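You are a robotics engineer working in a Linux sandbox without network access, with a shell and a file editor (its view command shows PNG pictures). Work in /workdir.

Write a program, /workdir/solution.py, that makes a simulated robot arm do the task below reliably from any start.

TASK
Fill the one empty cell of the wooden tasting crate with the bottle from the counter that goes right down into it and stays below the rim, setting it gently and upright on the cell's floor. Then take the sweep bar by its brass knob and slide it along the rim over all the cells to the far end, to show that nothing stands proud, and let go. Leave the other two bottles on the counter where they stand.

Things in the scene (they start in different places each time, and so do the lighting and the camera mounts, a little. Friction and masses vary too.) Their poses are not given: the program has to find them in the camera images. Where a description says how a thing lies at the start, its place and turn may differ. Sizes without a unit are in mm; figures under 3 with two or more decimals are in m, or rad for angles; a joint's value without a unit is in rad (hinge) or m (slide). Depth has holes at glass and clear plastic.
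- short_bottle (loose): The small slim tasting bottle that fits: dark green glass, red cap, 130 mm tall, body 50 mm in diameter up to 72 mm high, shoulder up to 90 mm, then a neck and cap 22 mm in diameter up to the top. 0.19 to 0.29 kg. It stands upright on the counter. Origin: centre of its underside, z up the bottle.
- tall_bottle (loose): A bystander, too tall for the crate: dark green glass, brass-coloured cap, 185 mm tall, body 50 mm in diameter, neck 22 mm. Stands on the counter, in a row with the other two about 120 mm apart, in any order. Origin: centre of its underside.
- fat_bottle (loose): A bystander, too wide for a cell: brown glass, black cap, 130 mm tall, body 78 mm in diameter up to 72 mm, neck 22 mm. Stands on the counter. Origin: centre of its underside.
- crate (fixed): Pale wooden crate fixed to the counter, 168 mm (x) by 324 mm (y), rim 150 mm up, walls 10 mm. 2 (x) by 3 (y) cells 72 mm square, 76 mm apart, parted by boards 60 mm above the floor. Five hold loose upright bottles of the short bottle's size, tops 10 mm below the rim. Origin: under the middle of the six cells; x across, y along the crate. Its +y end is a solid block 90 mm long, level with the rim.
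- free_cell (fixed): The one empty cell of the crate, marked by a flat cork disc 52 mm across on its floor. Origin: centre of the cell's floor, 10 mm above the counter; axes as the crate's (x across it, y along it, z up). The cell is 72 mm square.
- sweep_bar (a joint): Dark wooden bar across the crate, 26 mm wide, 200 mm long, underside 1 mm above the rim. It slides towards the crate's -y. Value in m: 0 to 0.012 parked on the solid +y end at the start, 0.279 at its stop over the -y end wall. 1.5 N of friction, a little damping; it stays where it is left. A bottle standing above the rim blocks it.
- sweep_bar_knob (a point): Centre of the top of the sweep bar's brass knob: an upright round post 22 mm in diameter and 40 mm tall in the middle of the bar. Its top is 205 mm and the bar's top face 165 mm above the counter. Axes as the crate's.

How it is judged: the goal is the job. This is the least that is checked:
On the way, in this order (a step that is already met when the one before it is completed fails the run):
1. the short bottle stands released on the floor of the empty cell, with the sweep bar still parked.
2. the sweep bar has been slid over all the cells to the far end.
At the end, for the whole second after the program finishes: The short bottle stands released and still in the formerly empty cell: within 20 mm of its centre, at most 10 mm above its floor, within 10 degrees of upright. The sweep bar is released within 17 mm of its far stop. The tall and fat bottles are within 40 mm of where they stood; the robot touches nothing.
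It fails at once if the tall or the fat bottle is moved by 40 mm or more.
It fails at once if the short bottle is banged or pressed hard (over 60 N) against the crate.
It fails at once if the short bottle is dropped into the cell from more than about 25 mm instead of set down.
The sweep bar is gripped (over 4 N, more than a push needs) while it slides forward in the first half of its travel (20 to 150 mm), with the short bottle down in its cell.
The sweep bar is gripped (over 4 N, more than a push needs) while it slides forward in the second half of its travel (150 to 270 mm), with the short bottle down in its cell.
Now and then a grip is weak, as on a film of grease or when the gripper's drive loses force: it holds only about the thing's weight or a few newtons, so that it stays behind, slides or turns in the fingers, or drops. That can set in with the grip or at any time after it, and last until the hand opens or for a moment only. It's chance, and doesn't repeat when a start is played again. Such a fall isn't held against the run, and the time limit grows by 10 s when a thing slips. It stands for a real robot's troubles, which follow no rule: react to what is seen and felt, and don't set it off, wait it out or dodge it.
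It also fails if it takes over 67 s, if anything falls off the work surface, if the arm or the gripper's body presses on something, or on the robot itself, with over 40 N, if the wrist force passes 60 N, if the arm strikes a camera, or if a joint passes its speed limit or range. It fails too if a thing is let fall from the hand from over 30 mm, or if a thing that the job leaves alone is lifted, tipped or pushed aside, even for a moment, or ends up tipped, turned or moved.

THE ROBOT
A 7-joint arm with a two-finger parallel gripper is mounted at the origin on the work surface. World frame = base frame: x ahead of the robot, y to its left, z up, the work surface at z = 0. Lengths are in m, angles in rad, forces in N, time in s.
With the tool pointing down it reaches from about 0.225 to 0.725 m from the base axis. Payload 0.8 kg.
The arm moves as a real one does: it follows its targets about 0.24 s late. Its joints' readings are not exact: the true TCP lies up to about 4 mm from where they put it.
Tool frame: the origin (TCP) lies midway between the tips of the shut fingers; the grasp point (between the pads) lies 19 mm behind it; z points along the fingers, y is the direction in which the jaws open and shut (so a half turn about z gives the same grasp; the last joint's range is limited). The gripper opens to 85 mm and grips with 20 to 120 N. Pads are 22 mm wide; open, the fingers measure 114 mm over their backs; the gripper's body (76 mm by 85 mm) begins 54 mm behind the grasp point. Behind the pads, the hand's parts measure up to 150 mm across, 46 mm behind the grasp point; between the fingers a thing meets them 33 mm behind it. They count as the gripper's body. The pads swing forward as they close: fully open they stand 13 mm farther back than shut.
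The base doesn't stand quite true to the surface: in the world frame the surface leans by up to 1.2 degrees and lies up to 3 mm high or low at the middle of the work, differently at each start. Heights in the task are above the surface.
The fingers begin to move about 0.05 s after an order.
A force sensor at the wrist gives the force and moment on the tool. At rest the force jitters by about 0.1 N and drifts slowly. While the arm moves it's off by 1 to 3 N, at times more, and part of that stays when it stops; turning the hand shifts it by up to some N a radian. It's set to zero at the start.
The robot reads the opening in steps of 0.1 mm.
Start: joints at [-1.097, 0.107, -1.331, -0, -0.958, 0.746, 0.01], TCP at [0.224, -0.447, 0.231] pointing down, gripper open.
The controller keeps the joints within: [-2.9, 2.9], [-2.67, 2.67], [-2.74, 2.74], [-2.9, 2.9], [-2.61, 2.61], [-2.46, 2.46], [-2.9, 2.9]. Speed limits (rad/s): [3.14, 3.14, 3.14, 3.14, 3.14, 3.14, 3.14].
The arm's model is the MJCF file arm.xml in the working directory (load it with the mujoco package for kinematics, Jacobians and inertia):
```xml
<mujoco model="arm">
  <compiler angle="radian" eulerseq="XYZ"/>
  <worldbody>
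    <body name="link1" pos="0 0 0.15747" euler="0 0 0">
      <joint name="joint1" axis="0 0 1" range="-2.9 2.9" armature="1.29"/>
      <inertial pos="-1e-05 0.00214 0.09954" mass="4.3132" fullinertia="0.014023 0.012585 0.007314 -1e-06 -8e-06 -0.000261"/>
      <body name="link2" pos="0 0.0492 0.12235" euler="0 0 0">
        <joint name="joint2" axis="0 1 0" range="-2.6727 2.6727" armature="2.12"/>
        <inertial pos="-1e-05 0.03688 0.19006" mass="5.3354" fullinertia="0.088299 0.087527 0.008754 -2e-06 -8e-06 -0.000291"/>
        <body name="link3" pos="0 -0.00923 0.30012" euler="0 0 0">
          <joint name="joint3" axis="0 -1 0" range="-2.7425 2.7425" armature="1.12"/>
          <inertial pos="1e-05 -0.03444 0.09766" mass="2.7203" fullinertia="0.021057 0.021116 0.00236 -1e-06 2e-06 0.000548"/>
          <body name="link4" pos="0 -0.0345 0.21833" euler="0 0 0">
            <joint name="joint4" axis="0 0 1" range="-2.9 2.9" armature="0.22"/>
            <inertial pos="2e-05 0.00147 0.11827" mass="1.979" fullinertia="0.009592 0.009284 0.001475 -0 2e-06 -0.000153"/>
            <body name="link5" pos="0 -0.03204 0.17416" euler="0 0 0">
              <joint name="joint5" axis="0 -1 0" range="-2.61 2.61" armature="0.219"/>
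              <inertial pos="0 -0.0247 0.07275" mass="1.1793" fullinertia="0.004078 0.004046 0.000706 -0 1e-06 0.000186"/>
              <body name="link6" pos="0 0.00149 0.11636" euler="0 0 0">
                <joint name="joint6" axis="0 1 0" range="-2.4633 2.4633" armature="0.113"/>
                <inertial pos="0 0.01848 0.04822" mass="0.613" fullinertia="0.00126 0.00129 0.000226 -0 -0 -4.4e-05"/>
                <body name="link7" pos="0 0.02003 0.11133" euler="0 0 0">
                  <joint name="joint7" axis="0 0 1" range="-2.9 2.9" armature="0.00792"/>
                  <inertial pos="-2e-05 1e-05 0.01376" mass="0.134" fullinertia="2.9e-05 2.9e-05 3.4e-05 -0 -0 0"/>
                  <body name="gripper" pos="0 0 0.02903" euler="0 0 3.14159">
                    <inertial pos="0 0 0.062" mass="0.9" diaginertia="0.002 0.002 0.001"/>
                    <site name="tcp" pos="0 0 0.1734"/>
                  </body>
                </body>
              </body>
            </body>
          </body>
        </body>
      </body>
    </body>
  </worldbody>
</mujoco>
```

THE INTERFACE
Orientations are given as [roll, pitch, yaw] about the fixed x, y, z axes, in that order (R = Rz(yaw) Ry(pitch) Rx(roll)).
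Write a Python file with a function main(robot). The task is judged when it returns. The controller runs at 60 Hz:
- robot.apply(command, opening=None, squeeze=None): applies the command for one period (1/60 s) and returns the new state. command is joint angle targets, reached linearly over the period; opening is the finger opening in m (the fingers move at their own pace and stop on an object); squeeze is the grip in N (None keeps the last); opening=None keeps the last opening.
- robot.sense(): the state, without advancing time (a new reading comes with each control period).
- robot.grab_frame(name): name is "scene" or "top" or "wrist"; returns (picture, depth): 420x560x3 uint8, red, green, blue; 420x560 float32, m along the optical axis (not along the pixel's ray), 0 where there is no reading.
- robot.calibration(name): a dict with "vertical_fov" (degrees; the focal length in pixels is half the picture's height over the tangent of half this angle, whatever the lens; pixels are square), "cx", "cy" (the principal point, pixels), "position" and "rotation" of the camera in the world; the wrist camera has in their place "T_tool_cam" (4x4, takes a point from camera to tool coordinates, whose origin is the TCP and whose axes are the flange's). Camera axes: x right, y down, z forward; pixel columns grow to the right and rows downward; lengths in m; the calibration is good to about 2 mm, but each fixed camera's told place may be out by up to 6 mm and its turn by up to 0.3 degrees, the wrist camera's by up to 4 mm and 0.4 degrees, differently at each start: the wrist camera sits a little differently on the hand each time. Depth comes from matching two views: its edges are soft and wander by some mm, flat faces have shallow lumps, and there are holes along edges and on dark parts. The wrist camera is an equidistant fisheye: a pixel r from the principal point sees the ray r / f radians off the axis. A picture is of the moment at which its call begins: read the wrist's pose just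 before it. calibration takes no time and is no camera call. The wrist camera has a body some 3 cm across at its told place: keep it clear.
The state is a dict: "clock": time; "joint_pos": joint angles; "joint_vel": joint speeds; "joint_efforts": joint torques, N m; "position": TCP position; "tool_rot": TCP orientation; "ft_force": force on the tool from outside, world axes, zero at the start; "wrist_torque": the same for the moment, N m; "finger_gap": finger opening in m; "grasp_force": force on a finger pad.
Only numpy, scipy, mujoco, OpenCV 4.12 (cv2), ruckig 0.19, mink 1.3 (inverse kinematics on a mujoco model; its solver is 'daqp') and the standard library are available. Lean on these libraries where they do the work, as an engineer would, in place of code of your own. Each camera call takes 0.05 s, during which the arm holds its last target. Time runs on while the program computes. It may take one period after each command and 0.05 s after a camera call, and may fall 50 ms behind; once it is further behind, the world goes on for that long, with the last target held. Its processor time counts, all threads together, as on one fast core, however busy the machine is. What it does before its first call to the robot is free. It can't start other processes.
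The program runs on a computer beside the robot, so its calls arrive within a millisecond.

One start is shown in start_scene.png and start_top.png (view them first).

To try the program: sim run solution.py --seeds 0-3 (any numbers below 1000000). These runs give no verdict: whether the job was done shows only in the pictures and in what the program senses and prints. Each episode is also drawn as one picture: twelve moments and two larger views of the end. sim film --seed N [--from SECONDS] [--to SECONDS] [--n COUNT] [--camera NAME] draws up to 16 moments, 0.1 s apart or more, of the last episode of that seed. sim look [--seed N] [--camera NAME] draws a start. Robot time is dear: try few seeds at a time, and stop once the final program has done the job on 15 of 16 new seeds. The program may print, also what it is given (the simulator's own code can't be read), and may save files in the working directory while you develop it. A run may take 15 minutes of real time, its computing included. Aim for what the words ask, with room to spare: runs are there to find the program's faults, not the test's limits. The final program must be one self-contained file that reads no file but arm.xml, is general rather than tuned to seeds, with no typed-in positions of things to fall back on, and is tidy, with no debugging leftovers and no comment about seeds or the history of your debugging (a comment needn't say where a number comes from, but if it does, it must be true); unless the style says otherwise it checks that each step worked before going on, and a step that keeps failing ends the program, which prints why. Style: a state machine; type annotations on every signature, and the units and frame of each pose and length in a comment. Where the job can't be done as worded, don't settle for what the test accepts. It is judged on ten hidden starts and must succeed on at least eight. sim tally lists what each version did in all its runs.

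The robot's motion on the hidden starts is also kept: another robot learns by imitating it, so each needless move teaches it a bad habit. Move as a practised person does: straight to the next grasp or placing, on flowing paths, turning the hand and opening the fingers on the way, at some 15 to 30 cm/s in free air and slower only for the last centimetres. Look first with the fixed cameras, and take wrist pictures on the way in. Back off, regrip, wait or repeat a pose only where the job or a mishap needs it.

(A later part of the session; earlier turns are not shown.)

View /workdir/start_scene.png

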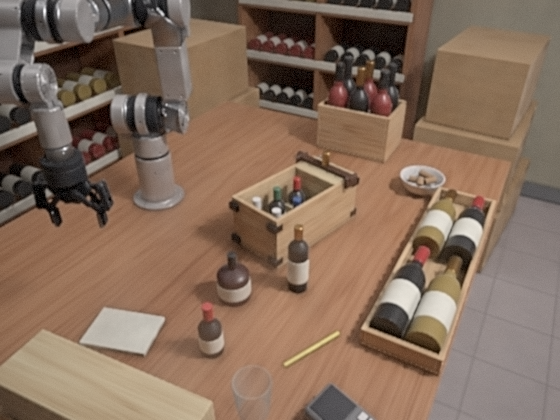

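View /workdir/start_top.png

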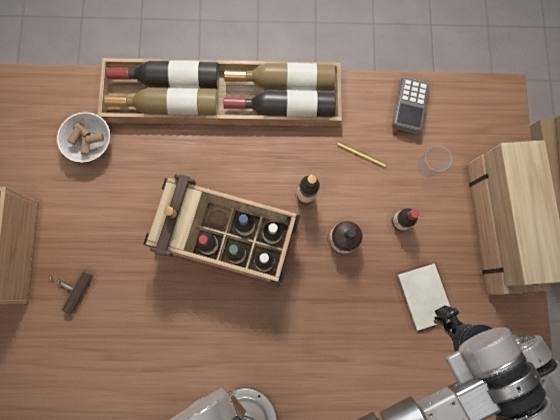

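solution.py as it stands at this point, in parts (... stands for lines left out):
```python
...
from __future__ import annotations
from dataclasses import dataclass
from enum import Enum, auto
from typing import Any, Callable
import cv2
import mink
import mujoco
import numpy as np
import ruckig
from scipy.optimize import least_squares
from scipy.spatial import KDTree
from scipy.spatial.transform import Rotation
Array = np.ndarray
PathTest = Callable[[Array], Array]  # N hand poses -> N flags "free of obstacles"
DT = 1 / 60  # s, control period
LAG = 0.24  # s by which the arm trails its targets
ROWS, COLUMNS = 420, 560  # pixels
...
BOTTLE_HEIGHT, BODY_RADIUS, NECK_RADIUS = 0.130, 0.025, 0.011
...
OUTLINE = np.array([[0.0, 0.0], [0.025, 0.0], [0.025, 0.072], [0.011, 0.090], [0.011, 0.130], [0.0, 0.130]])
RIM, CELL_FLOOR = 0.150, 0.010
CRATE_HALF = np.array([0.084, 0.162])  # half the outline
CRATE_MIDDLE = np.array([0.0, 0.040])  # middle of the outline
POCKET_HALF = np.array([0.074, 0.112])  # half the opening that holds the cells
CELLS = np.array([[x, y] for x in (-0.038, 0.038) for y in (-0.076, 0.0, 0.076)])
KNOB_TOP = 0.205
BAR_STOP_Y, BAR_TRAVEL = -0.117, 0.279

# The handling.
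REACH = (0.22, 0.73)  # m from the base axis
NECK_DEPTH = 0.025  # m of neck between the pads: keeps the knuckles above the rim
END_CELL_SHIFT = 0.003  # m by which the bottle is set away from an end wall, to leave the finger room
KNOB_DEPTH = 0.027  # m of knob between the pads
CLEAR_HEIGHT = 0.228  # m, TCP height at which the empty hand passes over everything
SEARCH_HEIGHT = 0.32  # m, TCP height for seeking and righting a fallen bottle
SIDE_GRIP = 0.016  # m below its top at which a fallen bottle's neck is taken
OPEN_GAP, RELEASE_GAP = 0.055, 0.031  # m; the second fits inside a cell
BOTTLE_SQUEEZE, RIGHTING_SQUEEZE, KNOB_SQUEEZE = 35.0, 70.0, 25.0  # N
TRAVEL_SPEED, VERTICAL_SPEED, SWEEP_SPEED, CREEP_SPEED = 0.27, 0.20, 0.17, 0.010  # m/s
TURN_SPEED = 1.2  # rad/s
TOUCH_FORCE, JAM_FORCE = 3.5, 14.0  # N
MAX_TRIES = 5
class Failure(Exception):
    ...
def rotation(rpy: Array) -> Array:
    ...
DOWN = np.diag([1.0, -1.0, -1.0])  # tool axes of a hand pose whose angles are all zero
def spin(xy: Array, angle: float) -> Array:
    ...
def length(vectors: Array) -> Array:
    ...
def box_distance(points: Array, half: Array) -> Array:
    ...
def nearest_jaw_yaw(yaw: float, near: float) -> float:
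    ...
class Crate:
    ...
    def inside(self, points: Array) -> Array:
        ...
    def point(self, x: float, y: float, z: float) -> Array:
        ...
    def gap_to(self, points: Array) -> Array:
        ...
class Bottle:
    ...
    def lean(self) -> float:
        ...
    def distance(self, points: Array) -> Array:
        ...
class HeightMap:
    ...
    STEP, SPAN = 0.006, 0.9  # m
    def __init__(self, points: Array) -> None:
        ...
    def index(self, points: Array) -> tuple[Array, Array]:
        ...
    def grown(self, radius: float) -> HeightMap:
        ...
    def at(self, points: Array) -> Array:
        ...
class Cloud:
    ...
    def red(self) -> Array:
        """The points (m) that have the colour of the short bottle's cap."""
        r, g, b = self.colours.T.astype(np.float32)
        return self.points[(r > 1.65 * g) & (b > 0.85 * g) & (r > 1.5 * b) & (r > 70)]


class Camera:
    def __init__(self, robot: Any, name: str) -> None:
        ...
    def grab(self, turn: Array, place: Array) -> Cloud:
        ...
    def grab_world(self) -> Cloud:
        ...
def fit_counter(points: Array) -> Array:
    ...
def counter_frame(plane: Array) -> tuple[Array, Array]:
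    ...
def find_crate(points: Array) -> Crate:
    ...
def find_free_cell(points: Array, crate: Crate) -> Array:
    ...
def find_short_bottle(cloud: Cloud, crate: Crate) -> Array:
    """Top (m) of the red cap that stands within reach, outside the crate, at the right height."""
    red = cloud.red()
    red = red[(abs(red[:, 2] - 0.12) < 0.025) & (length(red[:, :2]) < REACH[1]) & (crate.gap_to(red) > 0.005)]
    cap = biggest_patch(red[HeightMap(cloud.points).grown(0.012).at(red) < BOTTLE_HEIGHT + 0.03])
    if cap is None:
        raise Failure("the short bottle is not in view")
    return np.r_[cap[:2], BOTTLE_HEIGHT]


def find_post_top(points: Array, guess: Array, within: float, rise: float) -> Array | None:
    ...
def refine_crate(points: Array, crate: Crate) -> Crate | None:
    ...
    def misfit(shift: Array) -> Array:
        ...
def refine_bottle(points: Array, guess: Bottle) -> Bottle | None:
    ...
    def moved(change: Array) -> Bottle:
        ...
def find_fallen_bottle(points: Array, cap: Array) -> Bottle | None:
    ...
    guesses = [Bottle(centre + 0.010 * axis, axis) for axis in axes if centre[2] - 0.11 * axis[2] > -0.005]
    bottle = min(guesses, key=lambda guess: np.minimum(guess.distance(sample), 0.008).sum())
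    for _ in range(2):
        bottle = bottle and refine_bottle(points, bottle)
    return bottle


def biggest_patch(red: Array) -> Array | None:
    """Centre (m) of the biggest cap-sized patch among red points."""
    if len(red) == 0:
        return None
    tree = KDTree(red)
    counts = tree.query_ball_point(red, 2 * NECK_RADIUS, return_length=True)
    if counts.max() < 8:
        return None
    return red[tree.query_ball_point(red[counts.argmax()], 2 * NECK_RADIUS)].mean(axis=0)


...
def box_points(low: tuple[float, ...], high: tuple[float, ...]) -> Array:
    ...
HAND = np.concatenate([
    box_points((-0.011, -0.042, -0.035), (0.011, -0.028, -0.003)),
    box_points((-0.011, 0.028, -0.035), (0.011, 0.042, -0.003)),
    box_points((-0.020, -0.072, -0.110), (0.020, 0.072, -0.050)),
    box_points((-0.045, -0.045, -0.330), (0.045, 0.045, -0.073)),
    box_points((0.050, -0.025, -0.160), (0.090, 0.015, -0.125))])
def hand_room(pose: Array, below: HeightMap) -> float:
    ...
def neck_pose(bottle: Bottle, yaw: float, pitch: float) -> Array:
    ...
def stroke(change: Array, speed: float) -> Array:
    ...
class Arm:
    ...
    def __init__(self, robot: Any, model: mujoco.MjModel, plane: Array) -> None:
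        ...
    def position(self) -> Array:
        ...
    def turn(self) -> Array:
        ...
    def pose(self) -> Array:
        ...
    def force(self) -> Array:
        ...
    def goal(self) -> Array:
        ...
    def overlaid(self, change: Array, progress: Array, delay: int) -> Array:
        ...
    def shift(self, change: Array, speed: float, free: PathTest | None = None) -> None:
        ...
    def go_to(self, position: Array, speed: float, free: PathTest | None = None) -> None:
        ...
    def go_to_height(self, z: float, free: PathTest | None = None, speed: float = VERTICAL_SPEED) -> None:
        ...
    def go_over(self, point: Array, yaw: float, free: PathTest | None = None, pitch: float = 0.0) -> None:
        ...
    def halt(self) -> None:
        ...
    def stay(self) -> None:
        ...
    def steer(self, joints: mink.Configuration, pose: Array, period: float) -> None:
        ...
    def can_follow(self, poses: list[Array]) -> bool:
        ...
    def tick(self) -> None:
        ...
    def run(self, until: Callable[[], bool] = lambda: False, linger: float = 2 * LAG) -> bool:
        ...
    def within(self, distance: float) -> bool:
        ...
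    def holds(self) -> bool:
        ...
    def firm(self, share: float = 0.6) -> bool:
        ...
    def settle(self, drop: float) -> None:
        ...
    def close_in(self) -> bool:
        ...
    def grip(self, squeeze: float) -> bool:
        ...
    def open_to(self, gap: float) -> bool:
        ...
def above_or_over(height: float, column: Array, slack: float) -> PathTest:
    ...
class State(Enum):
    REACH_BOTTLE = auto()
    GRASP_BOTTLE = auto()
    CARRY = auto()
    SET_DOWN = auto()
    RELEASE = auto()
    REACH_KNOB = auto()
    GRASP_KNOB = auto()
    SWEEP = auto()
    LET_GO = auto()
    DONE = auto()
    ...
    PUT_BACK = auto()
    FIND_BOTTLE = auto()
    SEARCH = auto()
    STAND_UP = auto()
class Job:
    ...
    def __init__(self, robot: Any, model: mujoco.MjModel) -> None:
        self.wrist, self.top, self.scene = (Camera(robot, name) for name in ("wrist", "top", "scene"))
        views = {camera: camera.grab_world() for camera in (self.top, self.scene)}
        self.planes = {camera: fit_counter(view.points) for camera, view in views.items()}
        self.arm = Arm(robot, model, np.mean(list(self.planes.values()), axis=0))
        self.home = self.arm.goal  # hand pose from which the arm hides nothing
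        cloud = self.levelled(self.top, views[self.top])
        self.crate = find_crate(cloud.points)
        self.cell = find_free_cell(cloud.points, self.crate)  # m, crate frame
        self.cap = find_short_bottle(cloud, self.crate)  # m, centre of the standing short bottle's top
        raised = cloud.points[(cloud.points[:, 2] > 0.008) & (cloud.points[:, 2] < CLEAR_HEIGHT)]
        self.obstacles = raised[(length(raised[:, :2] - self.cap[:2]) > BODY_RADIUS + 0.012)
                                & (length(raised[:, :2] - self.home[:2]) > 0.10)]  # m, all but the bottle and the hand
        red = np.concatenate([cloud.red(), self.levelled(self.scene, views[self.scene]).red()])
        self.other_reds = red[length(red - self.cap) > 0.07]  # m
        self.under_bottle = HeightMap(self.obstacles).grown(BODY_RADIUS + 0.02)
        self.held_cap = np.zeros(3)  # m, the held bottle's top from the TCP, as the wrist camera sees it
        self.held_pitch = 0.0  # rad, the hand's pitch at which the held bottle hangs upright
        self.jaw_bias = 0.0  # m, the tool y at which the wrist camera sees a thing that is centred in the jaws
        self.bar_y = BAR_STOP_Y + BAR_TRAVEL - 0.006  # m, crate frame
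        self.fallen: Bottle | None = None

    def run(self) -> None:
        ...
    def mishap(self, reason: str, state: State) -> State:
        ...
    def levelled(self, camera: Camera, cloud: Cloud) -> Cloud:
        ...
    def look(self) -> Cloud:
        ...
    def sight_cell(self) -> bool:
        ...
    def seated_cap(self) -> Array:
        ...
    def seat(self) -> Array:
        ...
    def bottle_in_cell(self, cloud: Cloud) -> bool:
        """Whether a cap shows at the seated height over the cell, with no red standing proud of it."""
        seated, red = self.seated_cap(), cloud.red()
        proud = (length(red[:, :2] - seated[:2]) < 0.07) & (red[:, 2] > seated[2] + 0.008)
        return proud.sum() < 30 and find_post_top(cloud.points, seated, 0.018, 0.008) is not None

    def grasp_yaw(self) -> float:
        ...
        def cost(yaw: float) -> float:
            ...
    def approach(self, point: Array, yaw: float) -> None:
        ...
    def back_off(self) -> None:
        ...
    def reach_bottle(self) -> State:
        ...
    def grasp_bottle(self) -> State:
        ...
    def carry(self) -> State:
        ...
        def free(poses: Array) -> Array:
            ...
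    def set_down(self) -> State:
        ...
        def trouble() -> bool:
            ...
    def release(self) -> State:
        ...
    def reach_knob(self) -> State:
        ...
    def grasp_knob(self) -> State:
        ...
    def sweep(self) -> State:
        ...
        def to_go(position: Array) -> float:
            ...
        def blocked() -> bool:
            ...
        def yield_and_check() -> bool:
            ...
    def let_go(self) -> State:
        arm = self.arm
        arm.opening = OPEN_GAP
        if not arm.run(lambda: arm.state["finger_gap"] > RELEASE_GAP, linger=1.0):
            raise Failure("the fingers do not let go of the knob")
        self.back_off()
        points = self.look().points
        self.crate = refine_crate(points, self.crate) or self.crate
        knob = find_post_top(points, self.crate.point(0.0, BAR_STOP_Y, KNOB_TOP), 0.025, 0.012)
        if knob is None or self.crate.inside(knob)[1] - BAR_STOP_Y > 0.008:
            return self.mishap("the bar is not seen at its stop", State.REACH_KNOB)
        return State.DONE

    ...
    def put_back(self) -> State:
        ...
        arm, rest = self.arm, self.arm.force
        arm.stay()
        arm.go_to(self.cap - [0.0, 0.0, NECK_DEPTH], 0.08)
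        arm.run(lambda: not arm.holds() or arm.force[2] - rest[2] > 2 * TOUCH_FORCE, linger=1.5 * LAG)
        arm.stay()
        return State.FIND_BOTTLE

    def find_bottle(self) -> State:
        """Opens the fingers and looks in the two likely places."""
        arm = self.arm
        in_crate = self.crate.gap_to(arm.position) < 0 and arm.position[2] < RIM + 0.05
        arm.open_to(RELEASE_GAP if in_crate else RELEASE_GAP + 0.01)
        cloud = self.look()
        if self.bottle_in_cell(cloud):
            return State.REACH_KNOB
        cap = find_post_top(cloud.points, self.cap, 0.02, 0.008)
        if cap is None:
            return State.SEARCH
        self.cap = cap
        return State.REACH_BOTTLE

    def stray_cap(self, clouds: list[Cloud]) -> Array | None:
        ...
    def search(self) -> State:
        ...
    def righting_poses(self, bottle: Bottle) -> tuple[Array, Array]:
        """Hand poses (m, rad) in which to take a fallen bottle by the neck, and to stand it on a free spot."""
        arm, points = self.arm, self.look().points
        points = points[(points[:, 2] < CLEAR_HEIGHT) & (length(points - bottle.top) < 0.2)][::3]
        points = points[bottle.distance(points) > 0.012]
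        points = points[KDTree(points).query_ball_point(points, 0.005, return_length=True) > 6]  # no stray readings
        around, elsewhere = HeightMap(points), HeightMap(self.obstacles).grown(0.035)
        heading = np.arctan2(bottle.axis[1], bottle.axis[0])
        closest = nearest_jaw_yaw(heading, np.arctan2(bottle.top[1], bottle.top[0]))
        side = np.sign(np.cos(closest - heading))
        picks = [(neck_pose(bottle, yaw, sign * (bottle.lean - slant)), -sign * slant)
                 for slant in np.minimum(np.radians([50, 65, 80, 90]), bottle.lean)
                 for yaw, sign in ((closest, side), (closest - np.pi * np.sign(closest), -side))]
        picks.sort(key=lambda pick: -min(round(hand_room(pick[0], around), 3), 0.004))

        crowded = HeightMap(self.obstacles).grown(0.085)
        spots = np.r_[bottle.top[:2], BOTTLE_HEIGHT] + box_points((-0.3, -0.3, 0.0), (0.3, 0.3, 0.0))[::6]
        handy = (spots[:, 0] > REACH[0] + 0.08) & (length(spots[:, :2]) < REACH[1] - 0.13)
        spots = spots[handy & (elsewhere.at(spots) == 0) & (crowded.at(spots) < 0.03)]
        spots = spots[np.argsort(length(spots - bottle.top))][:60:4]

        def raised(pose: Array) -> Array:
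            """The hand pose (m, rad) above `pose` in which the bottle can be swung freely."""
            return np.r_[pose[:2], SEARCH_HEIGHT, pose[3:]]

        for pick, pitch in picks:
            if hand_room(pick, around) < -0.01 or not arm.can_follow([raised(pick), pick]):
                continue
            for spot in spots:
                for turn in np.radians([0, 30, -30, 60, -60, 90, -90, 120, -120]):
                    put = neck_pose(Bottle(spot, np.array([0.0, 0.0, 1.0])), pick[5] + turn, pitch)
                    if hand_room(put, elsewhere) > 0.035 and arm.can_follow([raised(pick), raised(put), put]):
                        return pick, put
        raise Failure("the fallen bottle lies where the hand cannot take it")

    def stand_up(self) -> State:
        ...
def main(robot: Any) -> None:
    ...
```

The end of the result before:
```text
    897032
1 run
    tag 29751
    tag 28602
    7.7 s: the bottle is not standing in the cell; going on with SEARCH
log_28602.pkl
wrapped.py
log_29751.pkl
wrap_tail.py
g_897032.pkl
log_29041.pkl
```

```bash
cd /workdir; cat > dev/p7.py <<'E'
import sys,pickle,glob; sys.path[:0]=['.']
from solution import *
np.set_printoptions(precision=4,suppress=True,linewidth=150)
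class F:
    def __init__(s,d):s.d=d
    def calibration(s,n):return s.d['cal_'+n]
    def grab_frame(s,n):return s.d[n]
d=pickle.load(open('dev/g_897032.pkl','rb'));cl=Camera(F(d),'top').grab_world();ax,o=counter_frame(fit_counter(cl.points));cl=Cloud((cl.points-o)@ax,cl.colours)
c=find_crate(cl.points);print(c);r=cl.red();r=r[(r[:,0]<.72)&(abs(r[:,1])<.55)&(c.gap_to(r)>0)];print(len(r),r[::3],HeightMap(cl.points).grown(.012).at(r)[::3])
a=cv2.resize(d['top'][0][100:310,230:510,::-1],None,fx=3,fy=3)
L,P=pickle.load(open('dev/log_28602.pkl','rb'))
ax,o=counter_frame(fit_counter(P[0][5]));pp=(P[0][5]-o)@ax;c=find_crate(pp);cell=find_free_cell(pp,c);print(cell)
for x in P[2:]:
    c=refine_crate(x[5],c) or c
    b=find_post_top(x[5],c.point(*cell,.14),.018,.008);red=c.inside(Cloud(x[5],x[6]).red());red=red[(length(red[:,:2]-cell)<.07)&(red[:,2]>.148)]
    print(x[0],x[2],None if b is None else c.inside(b)-np.r_[cell,.14],len(red),red.mean(0) if len(red) else 0)
    if x[0]=='reach_knob' and x[2]<8:
        q=c.inside(x[5]);k=(length(q[:,:2]-cell)<.04)&(q[:,2]>.12)&(q[:,2]<.2);im=np.zeros((630,630,3),'u1')
        for p,col in zip(q[k],x[6][k]):
            cv2.circle(im,(int(160+(p[1]-cell[1])*4000),int(160+(p[0]-cell[0])*4000)),1,[int(v) for v in col[::-1]] if col.sum()>150 else (255,0,0),-1)
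            cv2.circle(im,(int(480+(p[1]-cell[1])*4000),int(500-(p[2]-.12)*6000)),1,[int(v) for v in col[::-1]] if col.sum()>150 else (255,0,0),-1)
cv2.imwrite('dev/O.png',np.hstack([a,im]))
E
python dev/p7.py
```

View /workdir/dev/O.png

```text
Crate(origin=array([0.5923, 0.0344, 0.    ]), yaw=np.float64(-0.3490658503988659))
4 [[ 0.4848 -0.2907  0.1127]
 [ 0.4806 -0.2991  0.1067]] [0.1343 0.1343]
[ 0.038 -0.076]
reach_bottle 1.6083 None 0 0
carry 4.8417 None 2695 [ 0.0192 -0.1191  0.3379]
set_down 5.6583 None 2715 [ 0.0415 -0.0739  0.2379]
set_down 6.9417 [ 0.0013  0.0024 -0.0004] 0 0
reach_knob 7.775 [ 0.0005  0.0025 -0.0005] 39 [-0.0089 -0.0749  0.168 ]
search 8.975 [ 0.0004  0.0023 -0.0005] 0 0
reach_knob 10.2917 [-0.0009  0.0013 -0.0013] 0 0
let_go 14.325 [-0.0005  0.0024 -0.0006] 15 [-0.003  -0.0849  0.2177]
```

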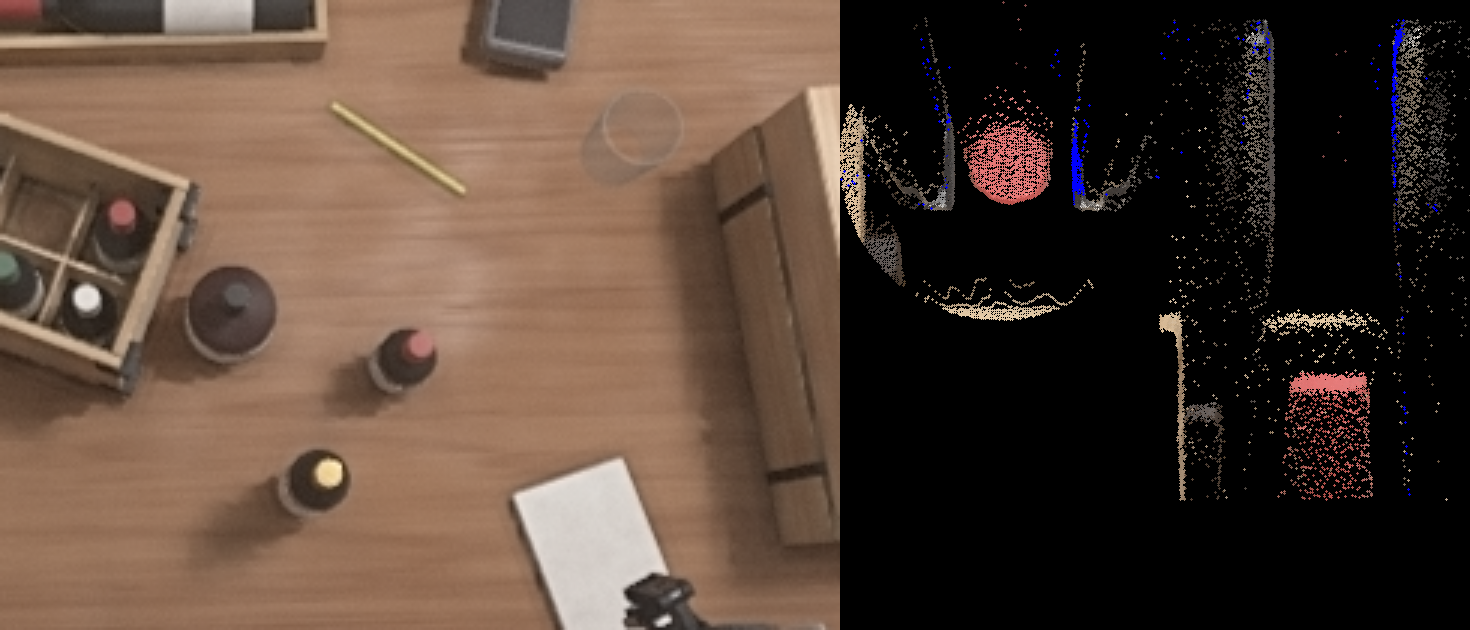

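```bash
cd /workdir; python - <<'E'
s=open('solution.py').read()
def rep(a,b):
    global s
    assert s.count(a)==1,(s.count(a),a)
    s=s.replace(a,b)
rep('''        """The points (m) that have the colour of the short bottle's cap."""''','''        """The points (m) that have the hue of the short bottle's cap, which glare leaves unchanged."""''')
rep("(r > 1.65 * g) & (b > 0.85 * g) & (r > 1.5 * b) & (r > 70)","(r - g > 35) & (abs(g - b) < 0.2 * (r - g))")
rep('''    """Top (m) of the red cap that stands within reach, outside the crate, at the right height."""
''','''    """Top (m) of the slim, short, red-capped bottle that stands within reach outside the crate."""
''')
rep('''    cap = biggest_patch(red[HeightMap(cloud.points).grown(0.012).at(red) < BOTTLE_HEIGHT + 0.03])
    if cap is None:
        raise Failure("the short bottle is not in view")
    return np.r_[cap[:2], BOTTLE_HEIGHT]
''','''    red = red[HeightMap(cloud.points).grown(0.012).at(red) < BOTTLE_HEIGHT + 0.03]
    shoulders = cloud.points[abs(cloud.points[:, 2] - 0.075) < 0.02, :2]
    while (cap := biggest_patch(red)) is not None:
        radii = length(shoulders - cap[:2])
        if np.median(radii[radii < 0.04]) < BODY_RADIUS:
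            return np.r_[cap[:2], BOTTLE_HEIGHT]
        red = red[length(red - cap) > 0.045]
    raise Failure("the short bottle is not in view")
''')
rep('''def biggest_patch(''','''def without_strays(points: Array) -> Array:
    """Drops the lone readings that hang in the air beside edges in a wrist view (m)."""
    if len(points) == 0:
        return points
    return points[KDTree(points).query_ball_point(points, 0.005, return_length=True) > 12]


def biggest_patch(''')
rep('''        proud = (length(red[:, :2] - seated[:2]) < 0.07) & (red[:, 2] > seated[2] + 0.008)
        return proud.sum() < 30 and''','''        proud = without_strays(red[(length(red[:, :2] - seated[:2]) < 0.07) & (red[:, 2] > seated[2] + 0.008)])
        return len(proud) < 80 and''')
rep('''< 0.2)][::3]
        points = points[bottle.distance(points) > 0.012]
        points = points[KDTree(points).query_ball_point(points, 0.005, return_length=True) > 6]  # no stray readings
''','''< 0.2)][::2]
        points = without_strays(points[bottle.distance(points) > 0.012])
''')
rep("  # m, the held bottle's top from the TCP, as the wrist camera sees it","  # m, from the TCP to the held bottle's top, as the wrist camera sees it")
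open('solution.py','w').write(s)
E
cat > dev/p8.py <<'E'
import sys,pickle,glob; sys.path[:0]=['.']
from solution import *
np.set_printoptions(precision=3,suppress=True,linewidth=170)
class F:
    def __init__(s,d):s.d=d
    def calibration(s,n):return s.d['cal_'+n]
    def grab_frame(s,n):return s.d[n]
for f in sorted(glob.glob('dev/g_*')+glob.glob('dev/log_*')):
    d=pickle.load(open(f,'rb'));P=None
    if 'g_' in f and 'log' not in f:cl=Camera(F(d),'top').grab_world()
    else:P=d[1];cl=Cloud(P[0][5],P[0][6])
    ax,o=counter_frame(fit_counter(cl.points));cl=Cloud((cl.points-o)@ax,cl.colours);p=cl.points
    c=find_crate(p);cell=find_free_cell(p,c);cap=find_short_bottle(cl,c);r=cl.red()
    r=r[(abs(r[:,2]-.12)<.025)&(length(r[:,:2])<.73)&(c.gap_to(r)>.005)];n=(length(r-cap)<.04).sum()
    rad=length(p[abs(p[:,2]-.075)<.02,:2]-cap[:2]);col=cl.colours[(length(p[:,:2]-cap[:2])<.008)&(p[:,2]>.11)].mean(0).round()
    loc=c.inside(p);fill=sorted(int(np.sum((length(loc[:,:2]-x)<.018)&(loc[:,2]>.075))) for x in CELLS)[:2]
    pr=[]
    if P:
        for x in P[2:]:
            c=refine_crate(x[5],c) or c
            if x[0] in('reach_knob','search','find_bottle'):
                s=c.point(*cell,.14);red=Cloud(x[5],x[6]).red();q=red[(length(red[:,:2]-s[:2])<.07)&(red[:,2]>s[2]+.008)];pr.append((len(q),len(without_strays(q))))
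    print(f[4:14],cap[:2],'red',n,'other',len(r)-n,'rad %.4f'%np.median(rad[rad<.04]),col,fill,pr)
E
python dev/p8.py
```

```text
g_021b97.p [ 0.463 -0.147] red 67 other 0 rad 0.0192 [169.  90.  88.] [0, 146] []
g_2c495f.p [ 0.543 -0.036] red 60 other 0 rad 0.0194 [196. 110. 107.] [0, 125] []
g_78cfbd.p [ 0.585 -0.31 ] red 68 other 0 rad 0.0195 [152.  82.  80.] [0, 132] []
g_897032.p [ 0.488 -0.297] red 52 other 0 rad 0.0187 [172. 115. 109.] [0, 149] []
g_8ae249.p [ 0.43  -0.349] red 80 other 0 rad 0.0191 [194. 100.  98.] [0, 132] []
g_a684d2.p [ 0.43 -0.31] red 74 other 0 rad 0.0192 [163.  97.  92.] [0, 125] []
g_cabae8.p [ 0.449 -0.343] red 74 other 0 rad 0.0192 [186. 104. 101.] [0, 156] []
g_d214ea.p [ 0.499 -0.273] red 75 other 0 rad 0.0188 [175.  96.  93.] [0, 114] []
g_f8e723.p [ 0.566 -0.329] red 75 other 0 rad 0.0186 [172.  91.  88.] [0, 139] []
log_27693. [ 0.49  -0.437] red 72 other 0 rad 0.0181 [133.  71.  66.] [0, 139] [(0, 0), (0, 0)]
log_27896. [ 0.565 -0.329] red 70 other 0 rad 0.0184 [171.  91.  87.] [0, 143] [(0, 0), (0, 0)]
log_27929. [ 0.476 -0.282] red 73 other 4 rad 0.0193 [158.  91.  88.] [0, 124] [(0, 0), (9, 0)]
log_28281. [ 0.464 -0.31 ] red 62 other 0 rad 0.0206 [207. 144. 139.] [0, 144] [(18, 0), (0, 0)]
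log_28284. [ 0.588 -0.021] red 64 other 0 rad 0.0181 [170.  96.  93.] [0, 149] [(0, 0), (0, 0)]
log_28602. [ 0.37  -0.348] red 64 other 0 rad 0.0197 [170.  90.  88.] [0, 136] [(42, 0), (0, 0), (0, 0)]
log_29041. [ 0.463 -0.147] red 69 other 0 rad 0.0189 [168.  90.  88.] [0, 147] [(4, 0), (0, 0)]
log_29469. [ 0.603 -0.171] red 60 other 0 rad 0.0195 [165.  92.  89.] [0, 159] [(0, 0), (0, 0)]
log_29483. [ 0.49 -0.1 ] red 78 other 0 rad 0.0198 [190. 107. 104.] [0, 140] [(20, 1), (0, 0)]
log_29617. [ 0.498 -0.273] red 76 other 0 rad 0.0184 [174.  95.  92.] [0, 113] [(0, 0), (0, 0)]
log_29707. [ 0.55 -0.36] red 70 other 0 rad 0.0191 [159.  91.  85.] [0, 130] [(0, 0), (0, 0)]
log_29751. [ 0.469 -0.314] red 79 other 0 rad 0.0192 [163.  84.  81.] [0, 140] [(16, 0), (0, 0)]
log_29904. [ 0.53  -0.277] red 50 other 0 rad 0.0190 [159.  97.  94.] [0, 145] [(36, 0), (0, 0)]
log_29935. [ 0.605 -0.189] red 54 other 0 rad 0.0200 [183. 108. 106.] [0, 148] [(0, 0), (0, 0)]
log_31237. [ 0.572 -0.131] red 66 other 0 rad 0.0181 [168.  92.  88.] [0, 161] [(86, 35), (0, 0)]
log_32925. [ 0.574 -0.333] red 58 other 0 rad 0.0175 [153.  82.  78.] [0, 138] [(54, 1), (0, 0)]
log_33450. [ 0.498 -0.032] red 64 other 0 rad 0.0196 [167. 102.  97.] [0, 144] [(0, 0), (0, 0)]
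```

```bash
cd /workdir; sed -i 's/len(proud) < 80/len(proud) < 120/' solution.py; cat > dev/p9.py <<'E'
import sys,pickle,glob,types; sys.path[:0]=['.']
from solution import *
np.set_printoptions(precision=3,suppress=True,linewidth=170)
for f in sorted(glob.glob('dev/log_*')):
    L,P=pickle.load(open(f,'rb'));cs=[]
    for x in P[:2]:
        ax,o=counter_frame(fit_counter(x[5]));cs.append(Cloud((x[5]-o)@ax,x[6]))
    c=find_crate(cs[0].points);cap=find_short_bottle(cs[0],c);red=np.concatenate([k.red() for k in cs]);cell=find_free_cell(cs[0].points,c)
    j=types.SimpleNamespace(crate=c,other_reds=red[length(red-cap)>.07]);w=Cloud(P[-1][5],P[-1][6])
    a=Job.stray_cap(j,cs);b=Job.stray_cap(j,[w]);r=w.red();r=r[(r[:,2]>.008)&(r[:,2]<.24)&(length(r[:,:2])<.73)]
    r=r[KDTree(j.other_reds).query(r)[0]>.028];near=length(r-c.point(*cell,.13))<.04
    print(f[8:13],round(float(length(a-cap)),3),b if b is None else round(float(length(b-c.point(*cell,.135))),3),near.sum(),(~near).sum())
E
python dev/p9.py
```

```text
27693 0.015 0.014 560 33
27896 0.013 0.008 779 17
27929 0.013 0.009 649 6
28281 0.018 0.01 723 5
28284 0.017 0.015 734 25
28602 0.017 0.008 792 34
29041 0.013 0.006 736 48
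29469 0.014 0.015 654 29
29483 0.015 0.006 692 25
29617 0.014 0.011 501 12
29707 0.016 0.01 706 21
29751 0.016 0.005 780 40
29904 0.015 0.006 738 34
29935 0.017 0.008 768 3
31237 0.016 0.02 806 0
32925 0.016 0.004 727 46
33450 0.015 0.015 626 0
```

```bash
cd /workdir; sim run solution.py --seeds 200-215 | grep -v printed; sim tally | tail -12
```

```text
seed 200: ran (14.35 s, 0.17 s of it while the program computed)
  peaks (forces smoothed over 0.04 s; joint_speed as a share of its limit): {'wrist_N': 4.59, 'joint_speed': 0.18}
    The bottle stands in its cell and the bar is at the far end.
seed 201: ran (14.43 s, 0.17 s of it while the program computed)
  peaks (forces smoothed over 0.04 s; joint_speed as a share of its limit): {'wrist_N': 7.09, 'joint_speed': 0.16}
    The bottle stands in its cell and the bar is at the far end.
seed 202: ran (14.65 s, 0.17 s of it while the program computed)
  peaks (forces smoothed over 0.04 s; joint_speed as a share of its limit): {'wrist_N': 6.3, 'joint_speed': 0.22}
    The bottle stands in its cell and the bar is at the far end.
seed 203: ran (14.52 s, 0.17 s of it while the program computed)
  peaks (forces smoothed over 0.04 s; joint_speed as a share of its limit): {'wrist_N': 5.79, 'joint_speed': 0.18}
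    The bottle stands in its cell and the bar is at the far end.
seed 204: ran (14.42 s, 0.16 s of it while the program computed)
  peaks (forces smoothed over 0.04 s; joint_speed as a share of its limit): {'wrist_N': 5.9, 'joint_speed': 0.17}
    The bottle stands in its cell and the bar is at the far end.
seed 205: ran (14.77 s, 0.16 s of it while the program computed)
  peaks (forces smoothed over 0.04 s; joint_speed as a share of its limit): {'wrist_N': 5.83, 'joint_speed': 0.18}
    The bottle stands in its cell and the bar is at the far end.
seed 206: ran (14.91 s, 0.16 s of it while the program computed)
  peaks (forces smoothed over 0.04 s; joint_speed as a share of its limit): {'wrist_N': 5.32, 'joint_speed': 0.17}
    The bottle stands in its cell and the bar is at the far end.
seed 207: ran (14.58 s, 0.15 s of it while the program computed)
  peaks (forces smoothed over 0.04 s; joint_speed as a share of its limit): {'wrist_N': 5.9, 'joint_speed': 0.18}
    The bottle stands in its cell and the bar is at the far end.
seed 208: ran (14.78 s, 0.15 s of it while the program computed)
  peaks (forces smoothed over 0.04 s; joint_speed as a share of its limit): {'wrist_N': 4.29, 'joint_speed': 0.25}
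    The bottle stands in its cell and the bar is at the far end.
seed 209: ran (14.74 s, 0.16 s of it while the program computed)
  peaks (forces smoothed over 0.04 s; joint_speed as a share of its limit): {'wrist_N': 5.32, 'joint_speed': 0.21}
    The bottle stands in its cell and the bar is at the far end.
seed 210: ran (14.22 s, 0.16 s of it while the program computed)
  peaks (forces smoothed over 0.04 s; joint_speed as a share of its limit): {'wrist_N': 5.68, 'joint_speed': 0.19}
    The bottle stands in its cell and the bar is at the far end.
seed 211: ran (14.27 s, 0.16 s of it while the program computed)
  peaks (forces smoothed over 0.04 s; joint_speed as a share of its limit): {'wrist_N': 6.98, 'joint_speed': 0.18}
    The bottle stands in its cell and the bar is at the far end.
seed 212: ran (14.12 s, 0.16 s of it while the program computed)
  peaks (forces smoothed over 0.04 s; joint_speed as a share of its limit): {'wrist_N': 6.19, 'joint_speed': 0.2}
    The bottle stands in its cell and the bar is at the far end.
seed 213: ran (14.9 s, 0.15 s of it while the program computed)
  peaks (forces smoothed over 0.04 s; joint_speed as a share of its limit): {'wrist_N': 5.57, 'joint_speed': 0.19}
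    The bottle stands in its cell and the bar is at the far end.
seed 214: ran (14.57 s, 0.15 s of it while the program computed)
  peaks (forces smoothed over 0.04 s; joint_speed as a share of its limit): {'wrist_N': 3.93, 'joint_speed': 0.22}
    The bottle stands in its cell and the bar is at the far end.
seed 215: ran (14.71 s, 0.16 s of it while the program computed)
  peaks (forces smoothed over 0.04 s; joint_speed as a share of its limit): {'wrist_N': 5.43, 'joint_speed': 0.17}
    The bottle stands in its cell and the bar is at the far end.
seed 200 drawn, picture: /workdir/pics/film_84_200.png
seed 201 drawn, picture: /workdir/pics/film_84_201.png
seed 202 drawn, picture: /workdir/pics/film_84_202.png
seed 203 drawn, picture: /workdir/pics/film_84_203.png
seed 204 drawn, picture: /workdir/pics/film_84_204.png
seed 205 drawn, picture: /workdir/pics/film_84_205.png
seed 206 drawn, picture: /workdir/pics/film_84_206.png
seed 207 drawn, picture: /workdir/pics/film_84_207.png
seed 208 drawn, picture: /workdir/pics/film_84_208.png
seed 209 drawn, picture: /workdir/pics/film_84_209.png
seed 210 drawn, picture: /workdir/pics/film_84_210.png
seed 211 drawn, picture: /workdir/pics/film_84_211.png
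seed 212 drawn, picture: /workdir/pics/film_84_212.png
seed 213 drawn, picture: /workdir/pics/film_84_213.png
seed 214 drawn, picture: /workdir/pics/film_84_214.png
seed 215 drawn, picture: /workdir/pics/film_84_215.png
16 run
version 1, dev/grab.py: 9 runs, on seeds 0-7,102; peak wrist force 1 N, highest fall 0 mm, largest shift of a thing to be left alone 0 mm
version 2, dev/probe.py: 2 runs, on seeds 0-1; peak wrist force 1 N, highest fall 0 mm, largest shift of a thing to be left alone 0 mm
version 3, dev/wrapped.py: 3 runs, on seeds 0-2; peak wrist force 8 N, highest fall 0 mm, largest shift of a thing to be left alone 0 mm
version 4, dev/wrapped.py: 8 runs, on seeds 3-10; peak wrist force 10 N, highest fall 0 mm, largest shift of a thing to be left alone 0 mm
version 5, dev/wrapped.py: 6 runs, on seeds 0-5; peak wrist force 9 N, highest fall 104 mm, largest shift of a thing to be left alone 269 mm
version 6, dev/wrapped.py: 12 runs, on seeds 11-22; peak wrist force 9 N, highest fall 0 mm, largest shift of a thing to be left alone 0 mm
version 7, dev/wrapped.py: 6 runs, on seeds 11-16; peak wrist force 22 N, highest fall 178 mm, largest shift of a thing to be left alone 3 mm
version 8, dev/wrapped.py: 4 runs, on seeds 3-5,14; peak wrist force 24 N, highest fall 172 mm, largest shift of a thing to be left alone 1 mm
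version 9, solution.py: 16 runs, on seeds 100-115; peak wrist force 8 N, highest fall 0 mm, largest shift of a thing to be left alone 0 mm
version 10, dev/wrapped.py: 2 runs, on seeds 105,108; peak wrist force 9 N, highest fall 0 mm, largest shift of a thing to be left alone 0 mm
version 11, solution.py as it stands: 16 runs, on seeds 200-215; peak wrist force 7 N, highest fall 0 mm, largest shift of a thing to be left alone 0 mm
```

```bash
cd /workdir; python - <<'E'
import cv2,numpy as np
T=[]
for s in range(200,216):
    im=cv2.imread(f'pics/film_84_{s}.png');T.append(cv2.resize(im[675:1030,0:600],(480,284)))
cv2.imwrite('dev/O.png',np.vstack([np.hstack(T[i:i+4]) for i in range(0,16,4)]))
E
rm -f dev/*.pkl; rm -rf __pycache__; grep -n -i -e seed -e debug -e 'open(' solution.py; wc -l solution.py
```

View /workdir/dev/O.png

```text
988 solution.py
```

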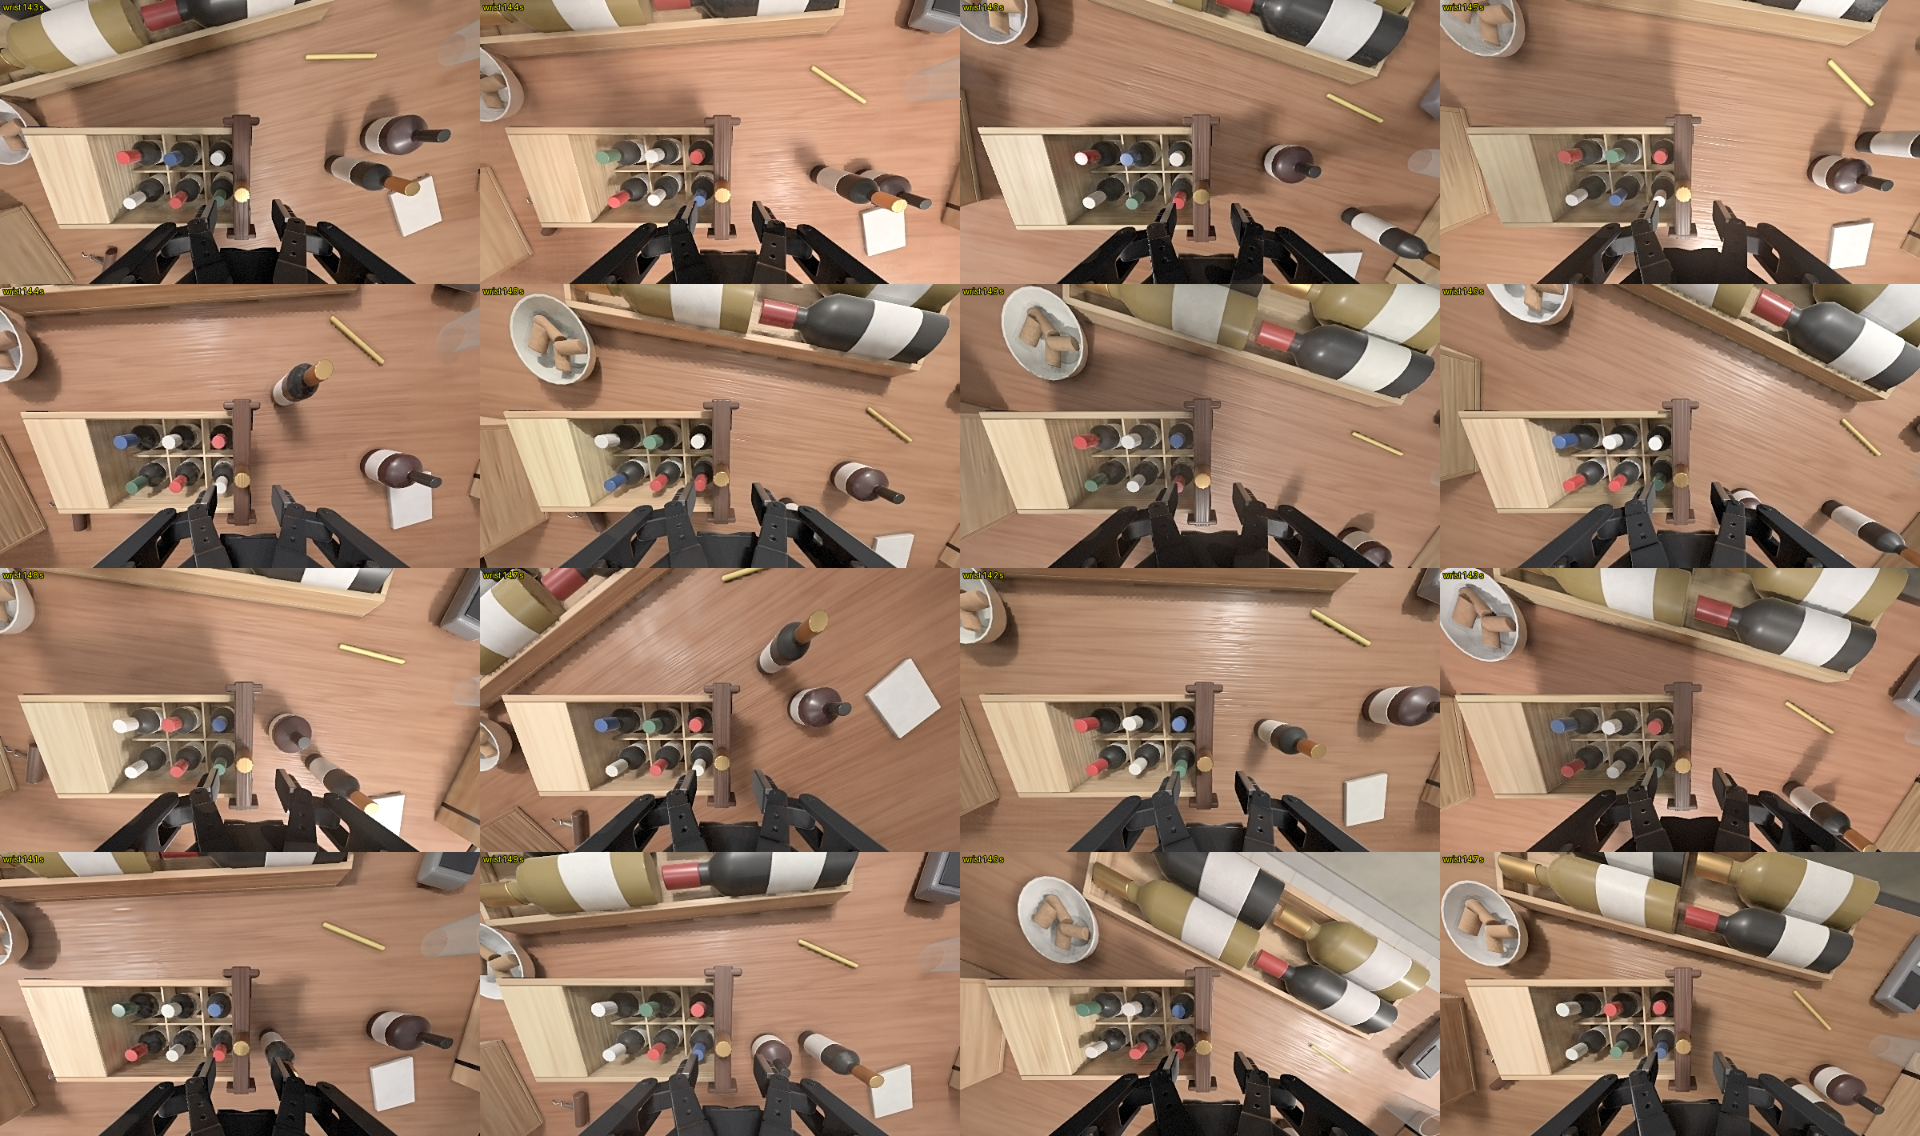

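```bash
cd /workdir; python - <<'E'
s=open('solution.py').read()
def rep(a,b):
    global s
    assert s.count(a)==1,(s.count(a),a)
    s=s.replace(a,b)
rep("KNOB_DEPTH = 0.027  # m of knob between the pads","KNOB_DEPTH = 0.017  # m of knob between the pads: keeps the fingertips above the tall bottle's top")
rep('''        arm = self.arm
        arm.opening = OPEN_GAP
        if not arm.run(lambda: arm.state["finger_gap"] > RELEASE_GAP, linger=1.0):
''','''        if not self.arm.open_to(RELEASE_GAP + 0.003):  # no wider: a bottle may stand just past the crate's end
''')
open('solution.py','w').write(s)
E
sim run solution.py --seeds 300-315 | grep -v -e printed -e drawn; sim tally | tail -1; rm -rf __pycache__
```

```text
seed 300: ran (14.1 s, 0.15 s of it while the program computed)
  peaks (forces smoothed over 0.04 s; joint_speed as a share of its limit): {'wrist_N': 5.44, 'joint_speed': 0.18}
    The bottle stands in its cell and the bar is at the far end.
seed 301: ran (14.2 s, 0.15 s of it while the program computed)
  peaks (forces smoothed over 0.04 s; joint_speed as a share of its limit): {'wrist_N': 4.76, 'joint_speed': 0.19}
    The bottle stands in its cell and the bar is at the far end.
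seed 302: ran (14.44 s, 0.16 s of it while the program computed)
  peaks (forces smoothed over 0.04 s; joint_speed as a share of its limit): {'wrist_N': 5.75, 'joint_speed': 0.18}
    The bottle stands in its cell and the bar is at the far end.
seed 303: ran (15.47 s, 0.15 s of it while the program computed)
  peaks (forces smoothed over 0.04 s; joint_speed as a share of its limit): {'wrist_N': 9.0, 'joint_speed': 0.25}
    The bottle stands in its cell and the bar is at the far end.
seed 304: ran (14.17 s, 0.16 s of it while the program computed)
  peaks (forces smoothed over 0.04 s; joint_speed as a share of its limit): {'wrist_N': 6.19, 'joint_speed': 0.21}
    The bottle stands in its cell and the bar is at the far end.
seed 305: ran (14.58 s, 0.15 s of it while the program computed)
  peaks (forces smoothed over 0.04 s; joint_speed as a share of its limit): {'wrist_N': 5.56, 'joint_speed': 0.23}
    The bottle stands in its cell and the bar is at the far end.
seed 306: ran (14.82 s, 0.16 s of it while the program computed)
  peaks (forces smoothed over 0.04 s; joint_speed as a share of its limit): {'wrist_N': 5.72, 'joint_speed': 0.27}
    The bottle stands in its cell and the bar is at the far end.
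seed 307: ran (14.52 s, 0.15 s of it while the program computed)
  peaks (forces smoothed over 0.04 s; joint_speed as a share of its limit): {'wrist_N': 6.04, 'joint_speed': 0.19}
    The bottle stands in its cell and the bar is at the far end.
seed 308: ran (14.23 s, 0.15 s of it while the program computed)
  peaks (forces smoothed over 0.04 s; joint_speed as a share of its limit): {'wrist_N': 4.03, 'joint_speed': 0.19}
    The bottle stands in its cell and the bar is at the far end.
seed 309: ran (14.35 s, 0.15 s of it while the program computed)
  peaks (forces smoothed over 0.04 s; joint_speed as a share of its limit): {'wrist_N': 5.72, 'joint_speed': 0.15}
    The bottle stands in its cell and the bar is at the far end.
seed 310: ran (14.26 s, 0.16 s of it while the program computed)
  peaks (forces smoothed over 0.04 s; joint_speed as a share of its limit): {'wrist_N': 6.0, 'joint_speed': 0.19}
    The bottle stands in its cell and the bar is at the far end.
seed 311: ran (15.07 s, 0.15 s of it while the program computed)
  peaks (forces smoothed over 0.04 s; joint_speed as a share of its limit): {'wrist_N': 4.18, 'joint_speed': 0.18}
    The bottle stands in its cell and the bar is at the far end.
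seed 312: ran (14.46 s, 0.16 s of it while the program computed)
  peaks (forces smoothed over 0.04 s; joint_speed as a share of its limit): {'wrist_N': 5.53, 'joint_speed': 0.22}
    The bottle stands in its cell and the bar is at the far end.
seed 313: ran (14.01 s, 0.16 s of it while the program computed)
  peaks (forces smoothed over 0.04 s; joint_speed as a share of its limit): {'wrist_N': 5.45, 'joint_speed': 0.18}
    The bottle stands in its cell and the bar is at the far end.
seed 314: ran (14.43 s, 0.17 s of it while the program computed)
  peaks (forces smoothed over 0.04 s; joint_speed as a share of its limit): {'wrist_N': 5.94, 'joint_speed': 0.19}
    The bottle stands in its cell and the bar is at the far end.
seed 315: ran (14.74 s, 0.16 s of it while the program computed)
  peaks (forces smoothed over 0.04 s; joint_speed as a share of its limit): {'wrist_N': 5.82, 'joint_speed': 0.17}
    The bottle stands in its cell and the bar is at the far end.
16 run
version 12, solution.py as it stands: 16 runs, on seeds 300-315; peak wrist force 9 N, highest fall 0 mm, largest shift of a thing to be left alone 0 mm
```

```bash
cd /workdir; python - <<'E'
import cv2,numpy as np,glob,os
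T=[]
for s in range(300,316):
    im=cv2.imread(max(glob.glob(f'pics/film_*_{s}.png'),key=os.path.getmtime));T.append(cv2.resize(im[675:1030,0:600],(480,284)))
cv2.imwrite('dev/O.png',np.vstack([np.hstack(T[i:i+4]) for i in range(0,16,4)]))
E
```

View /workdir/dev/O.png

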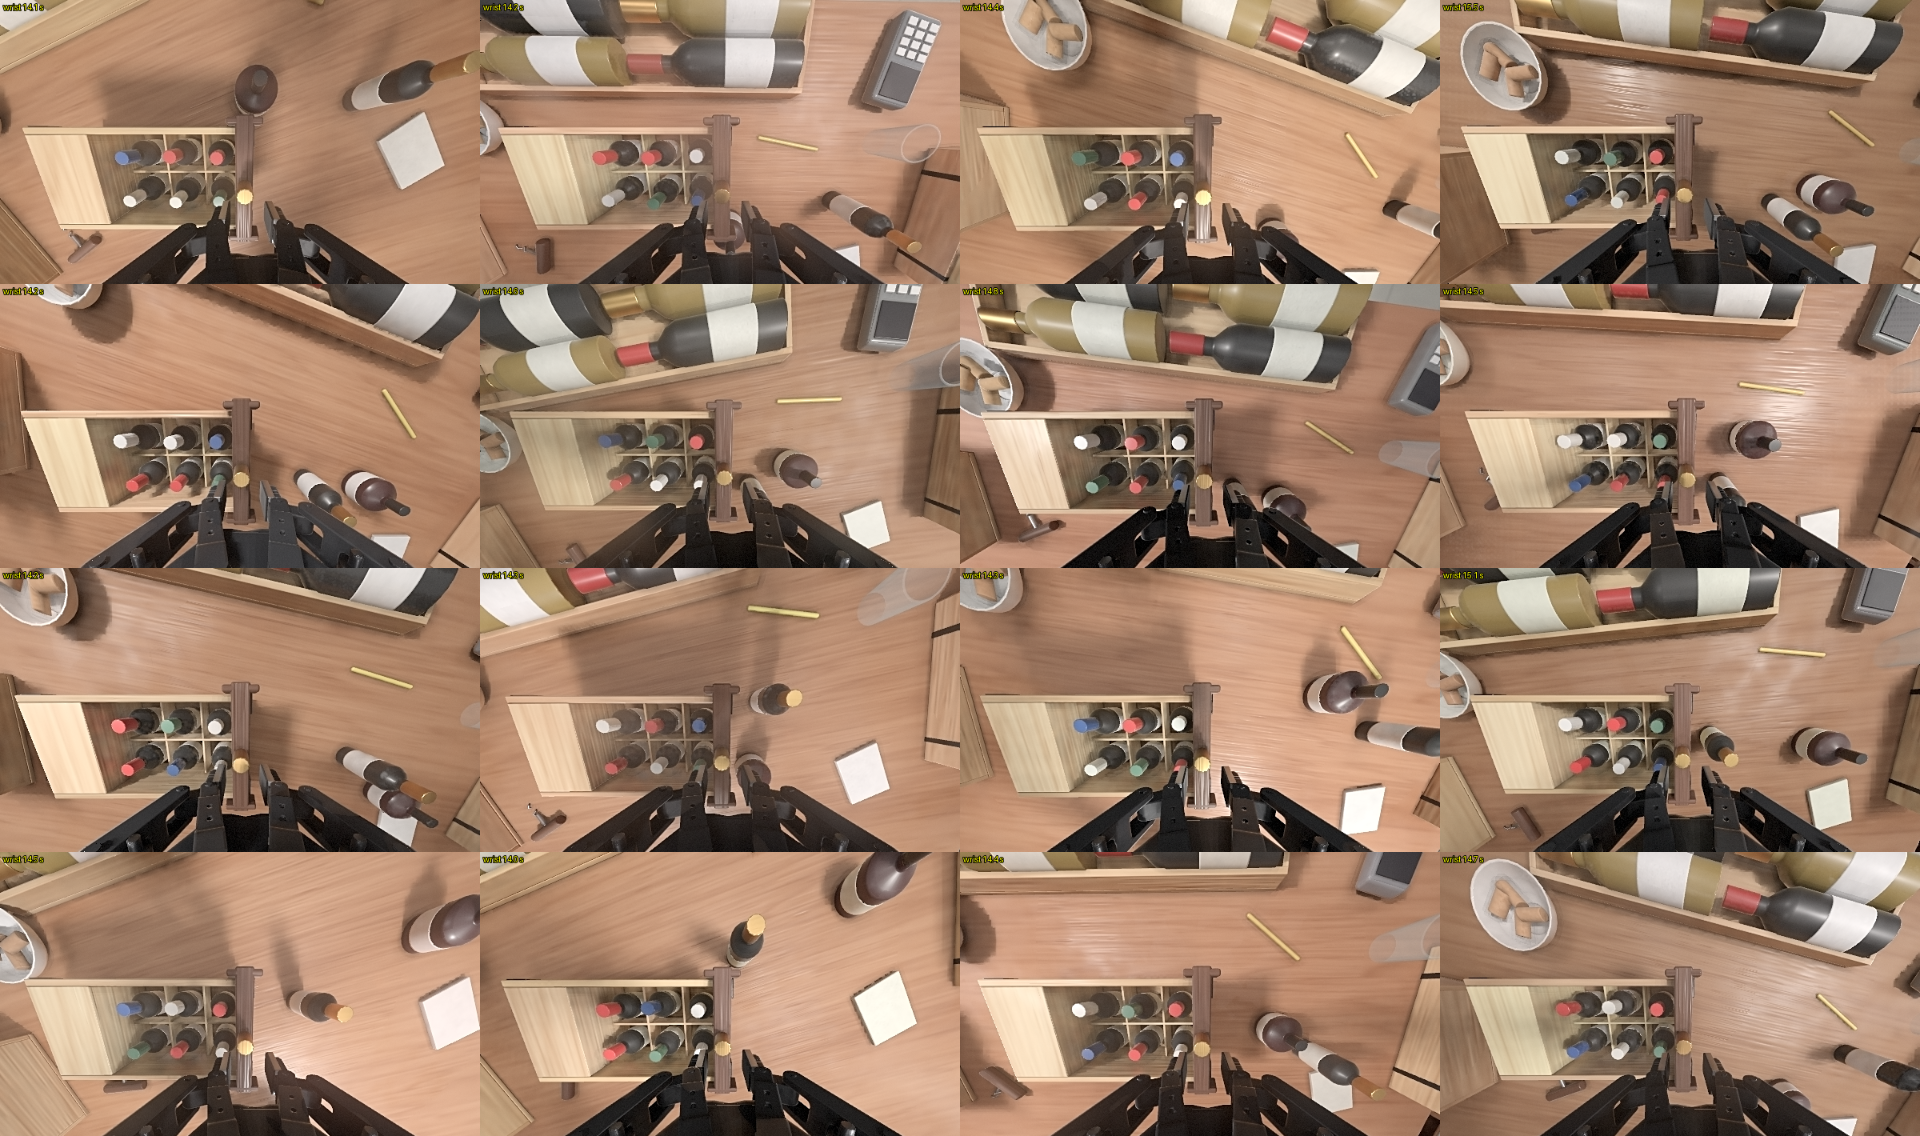

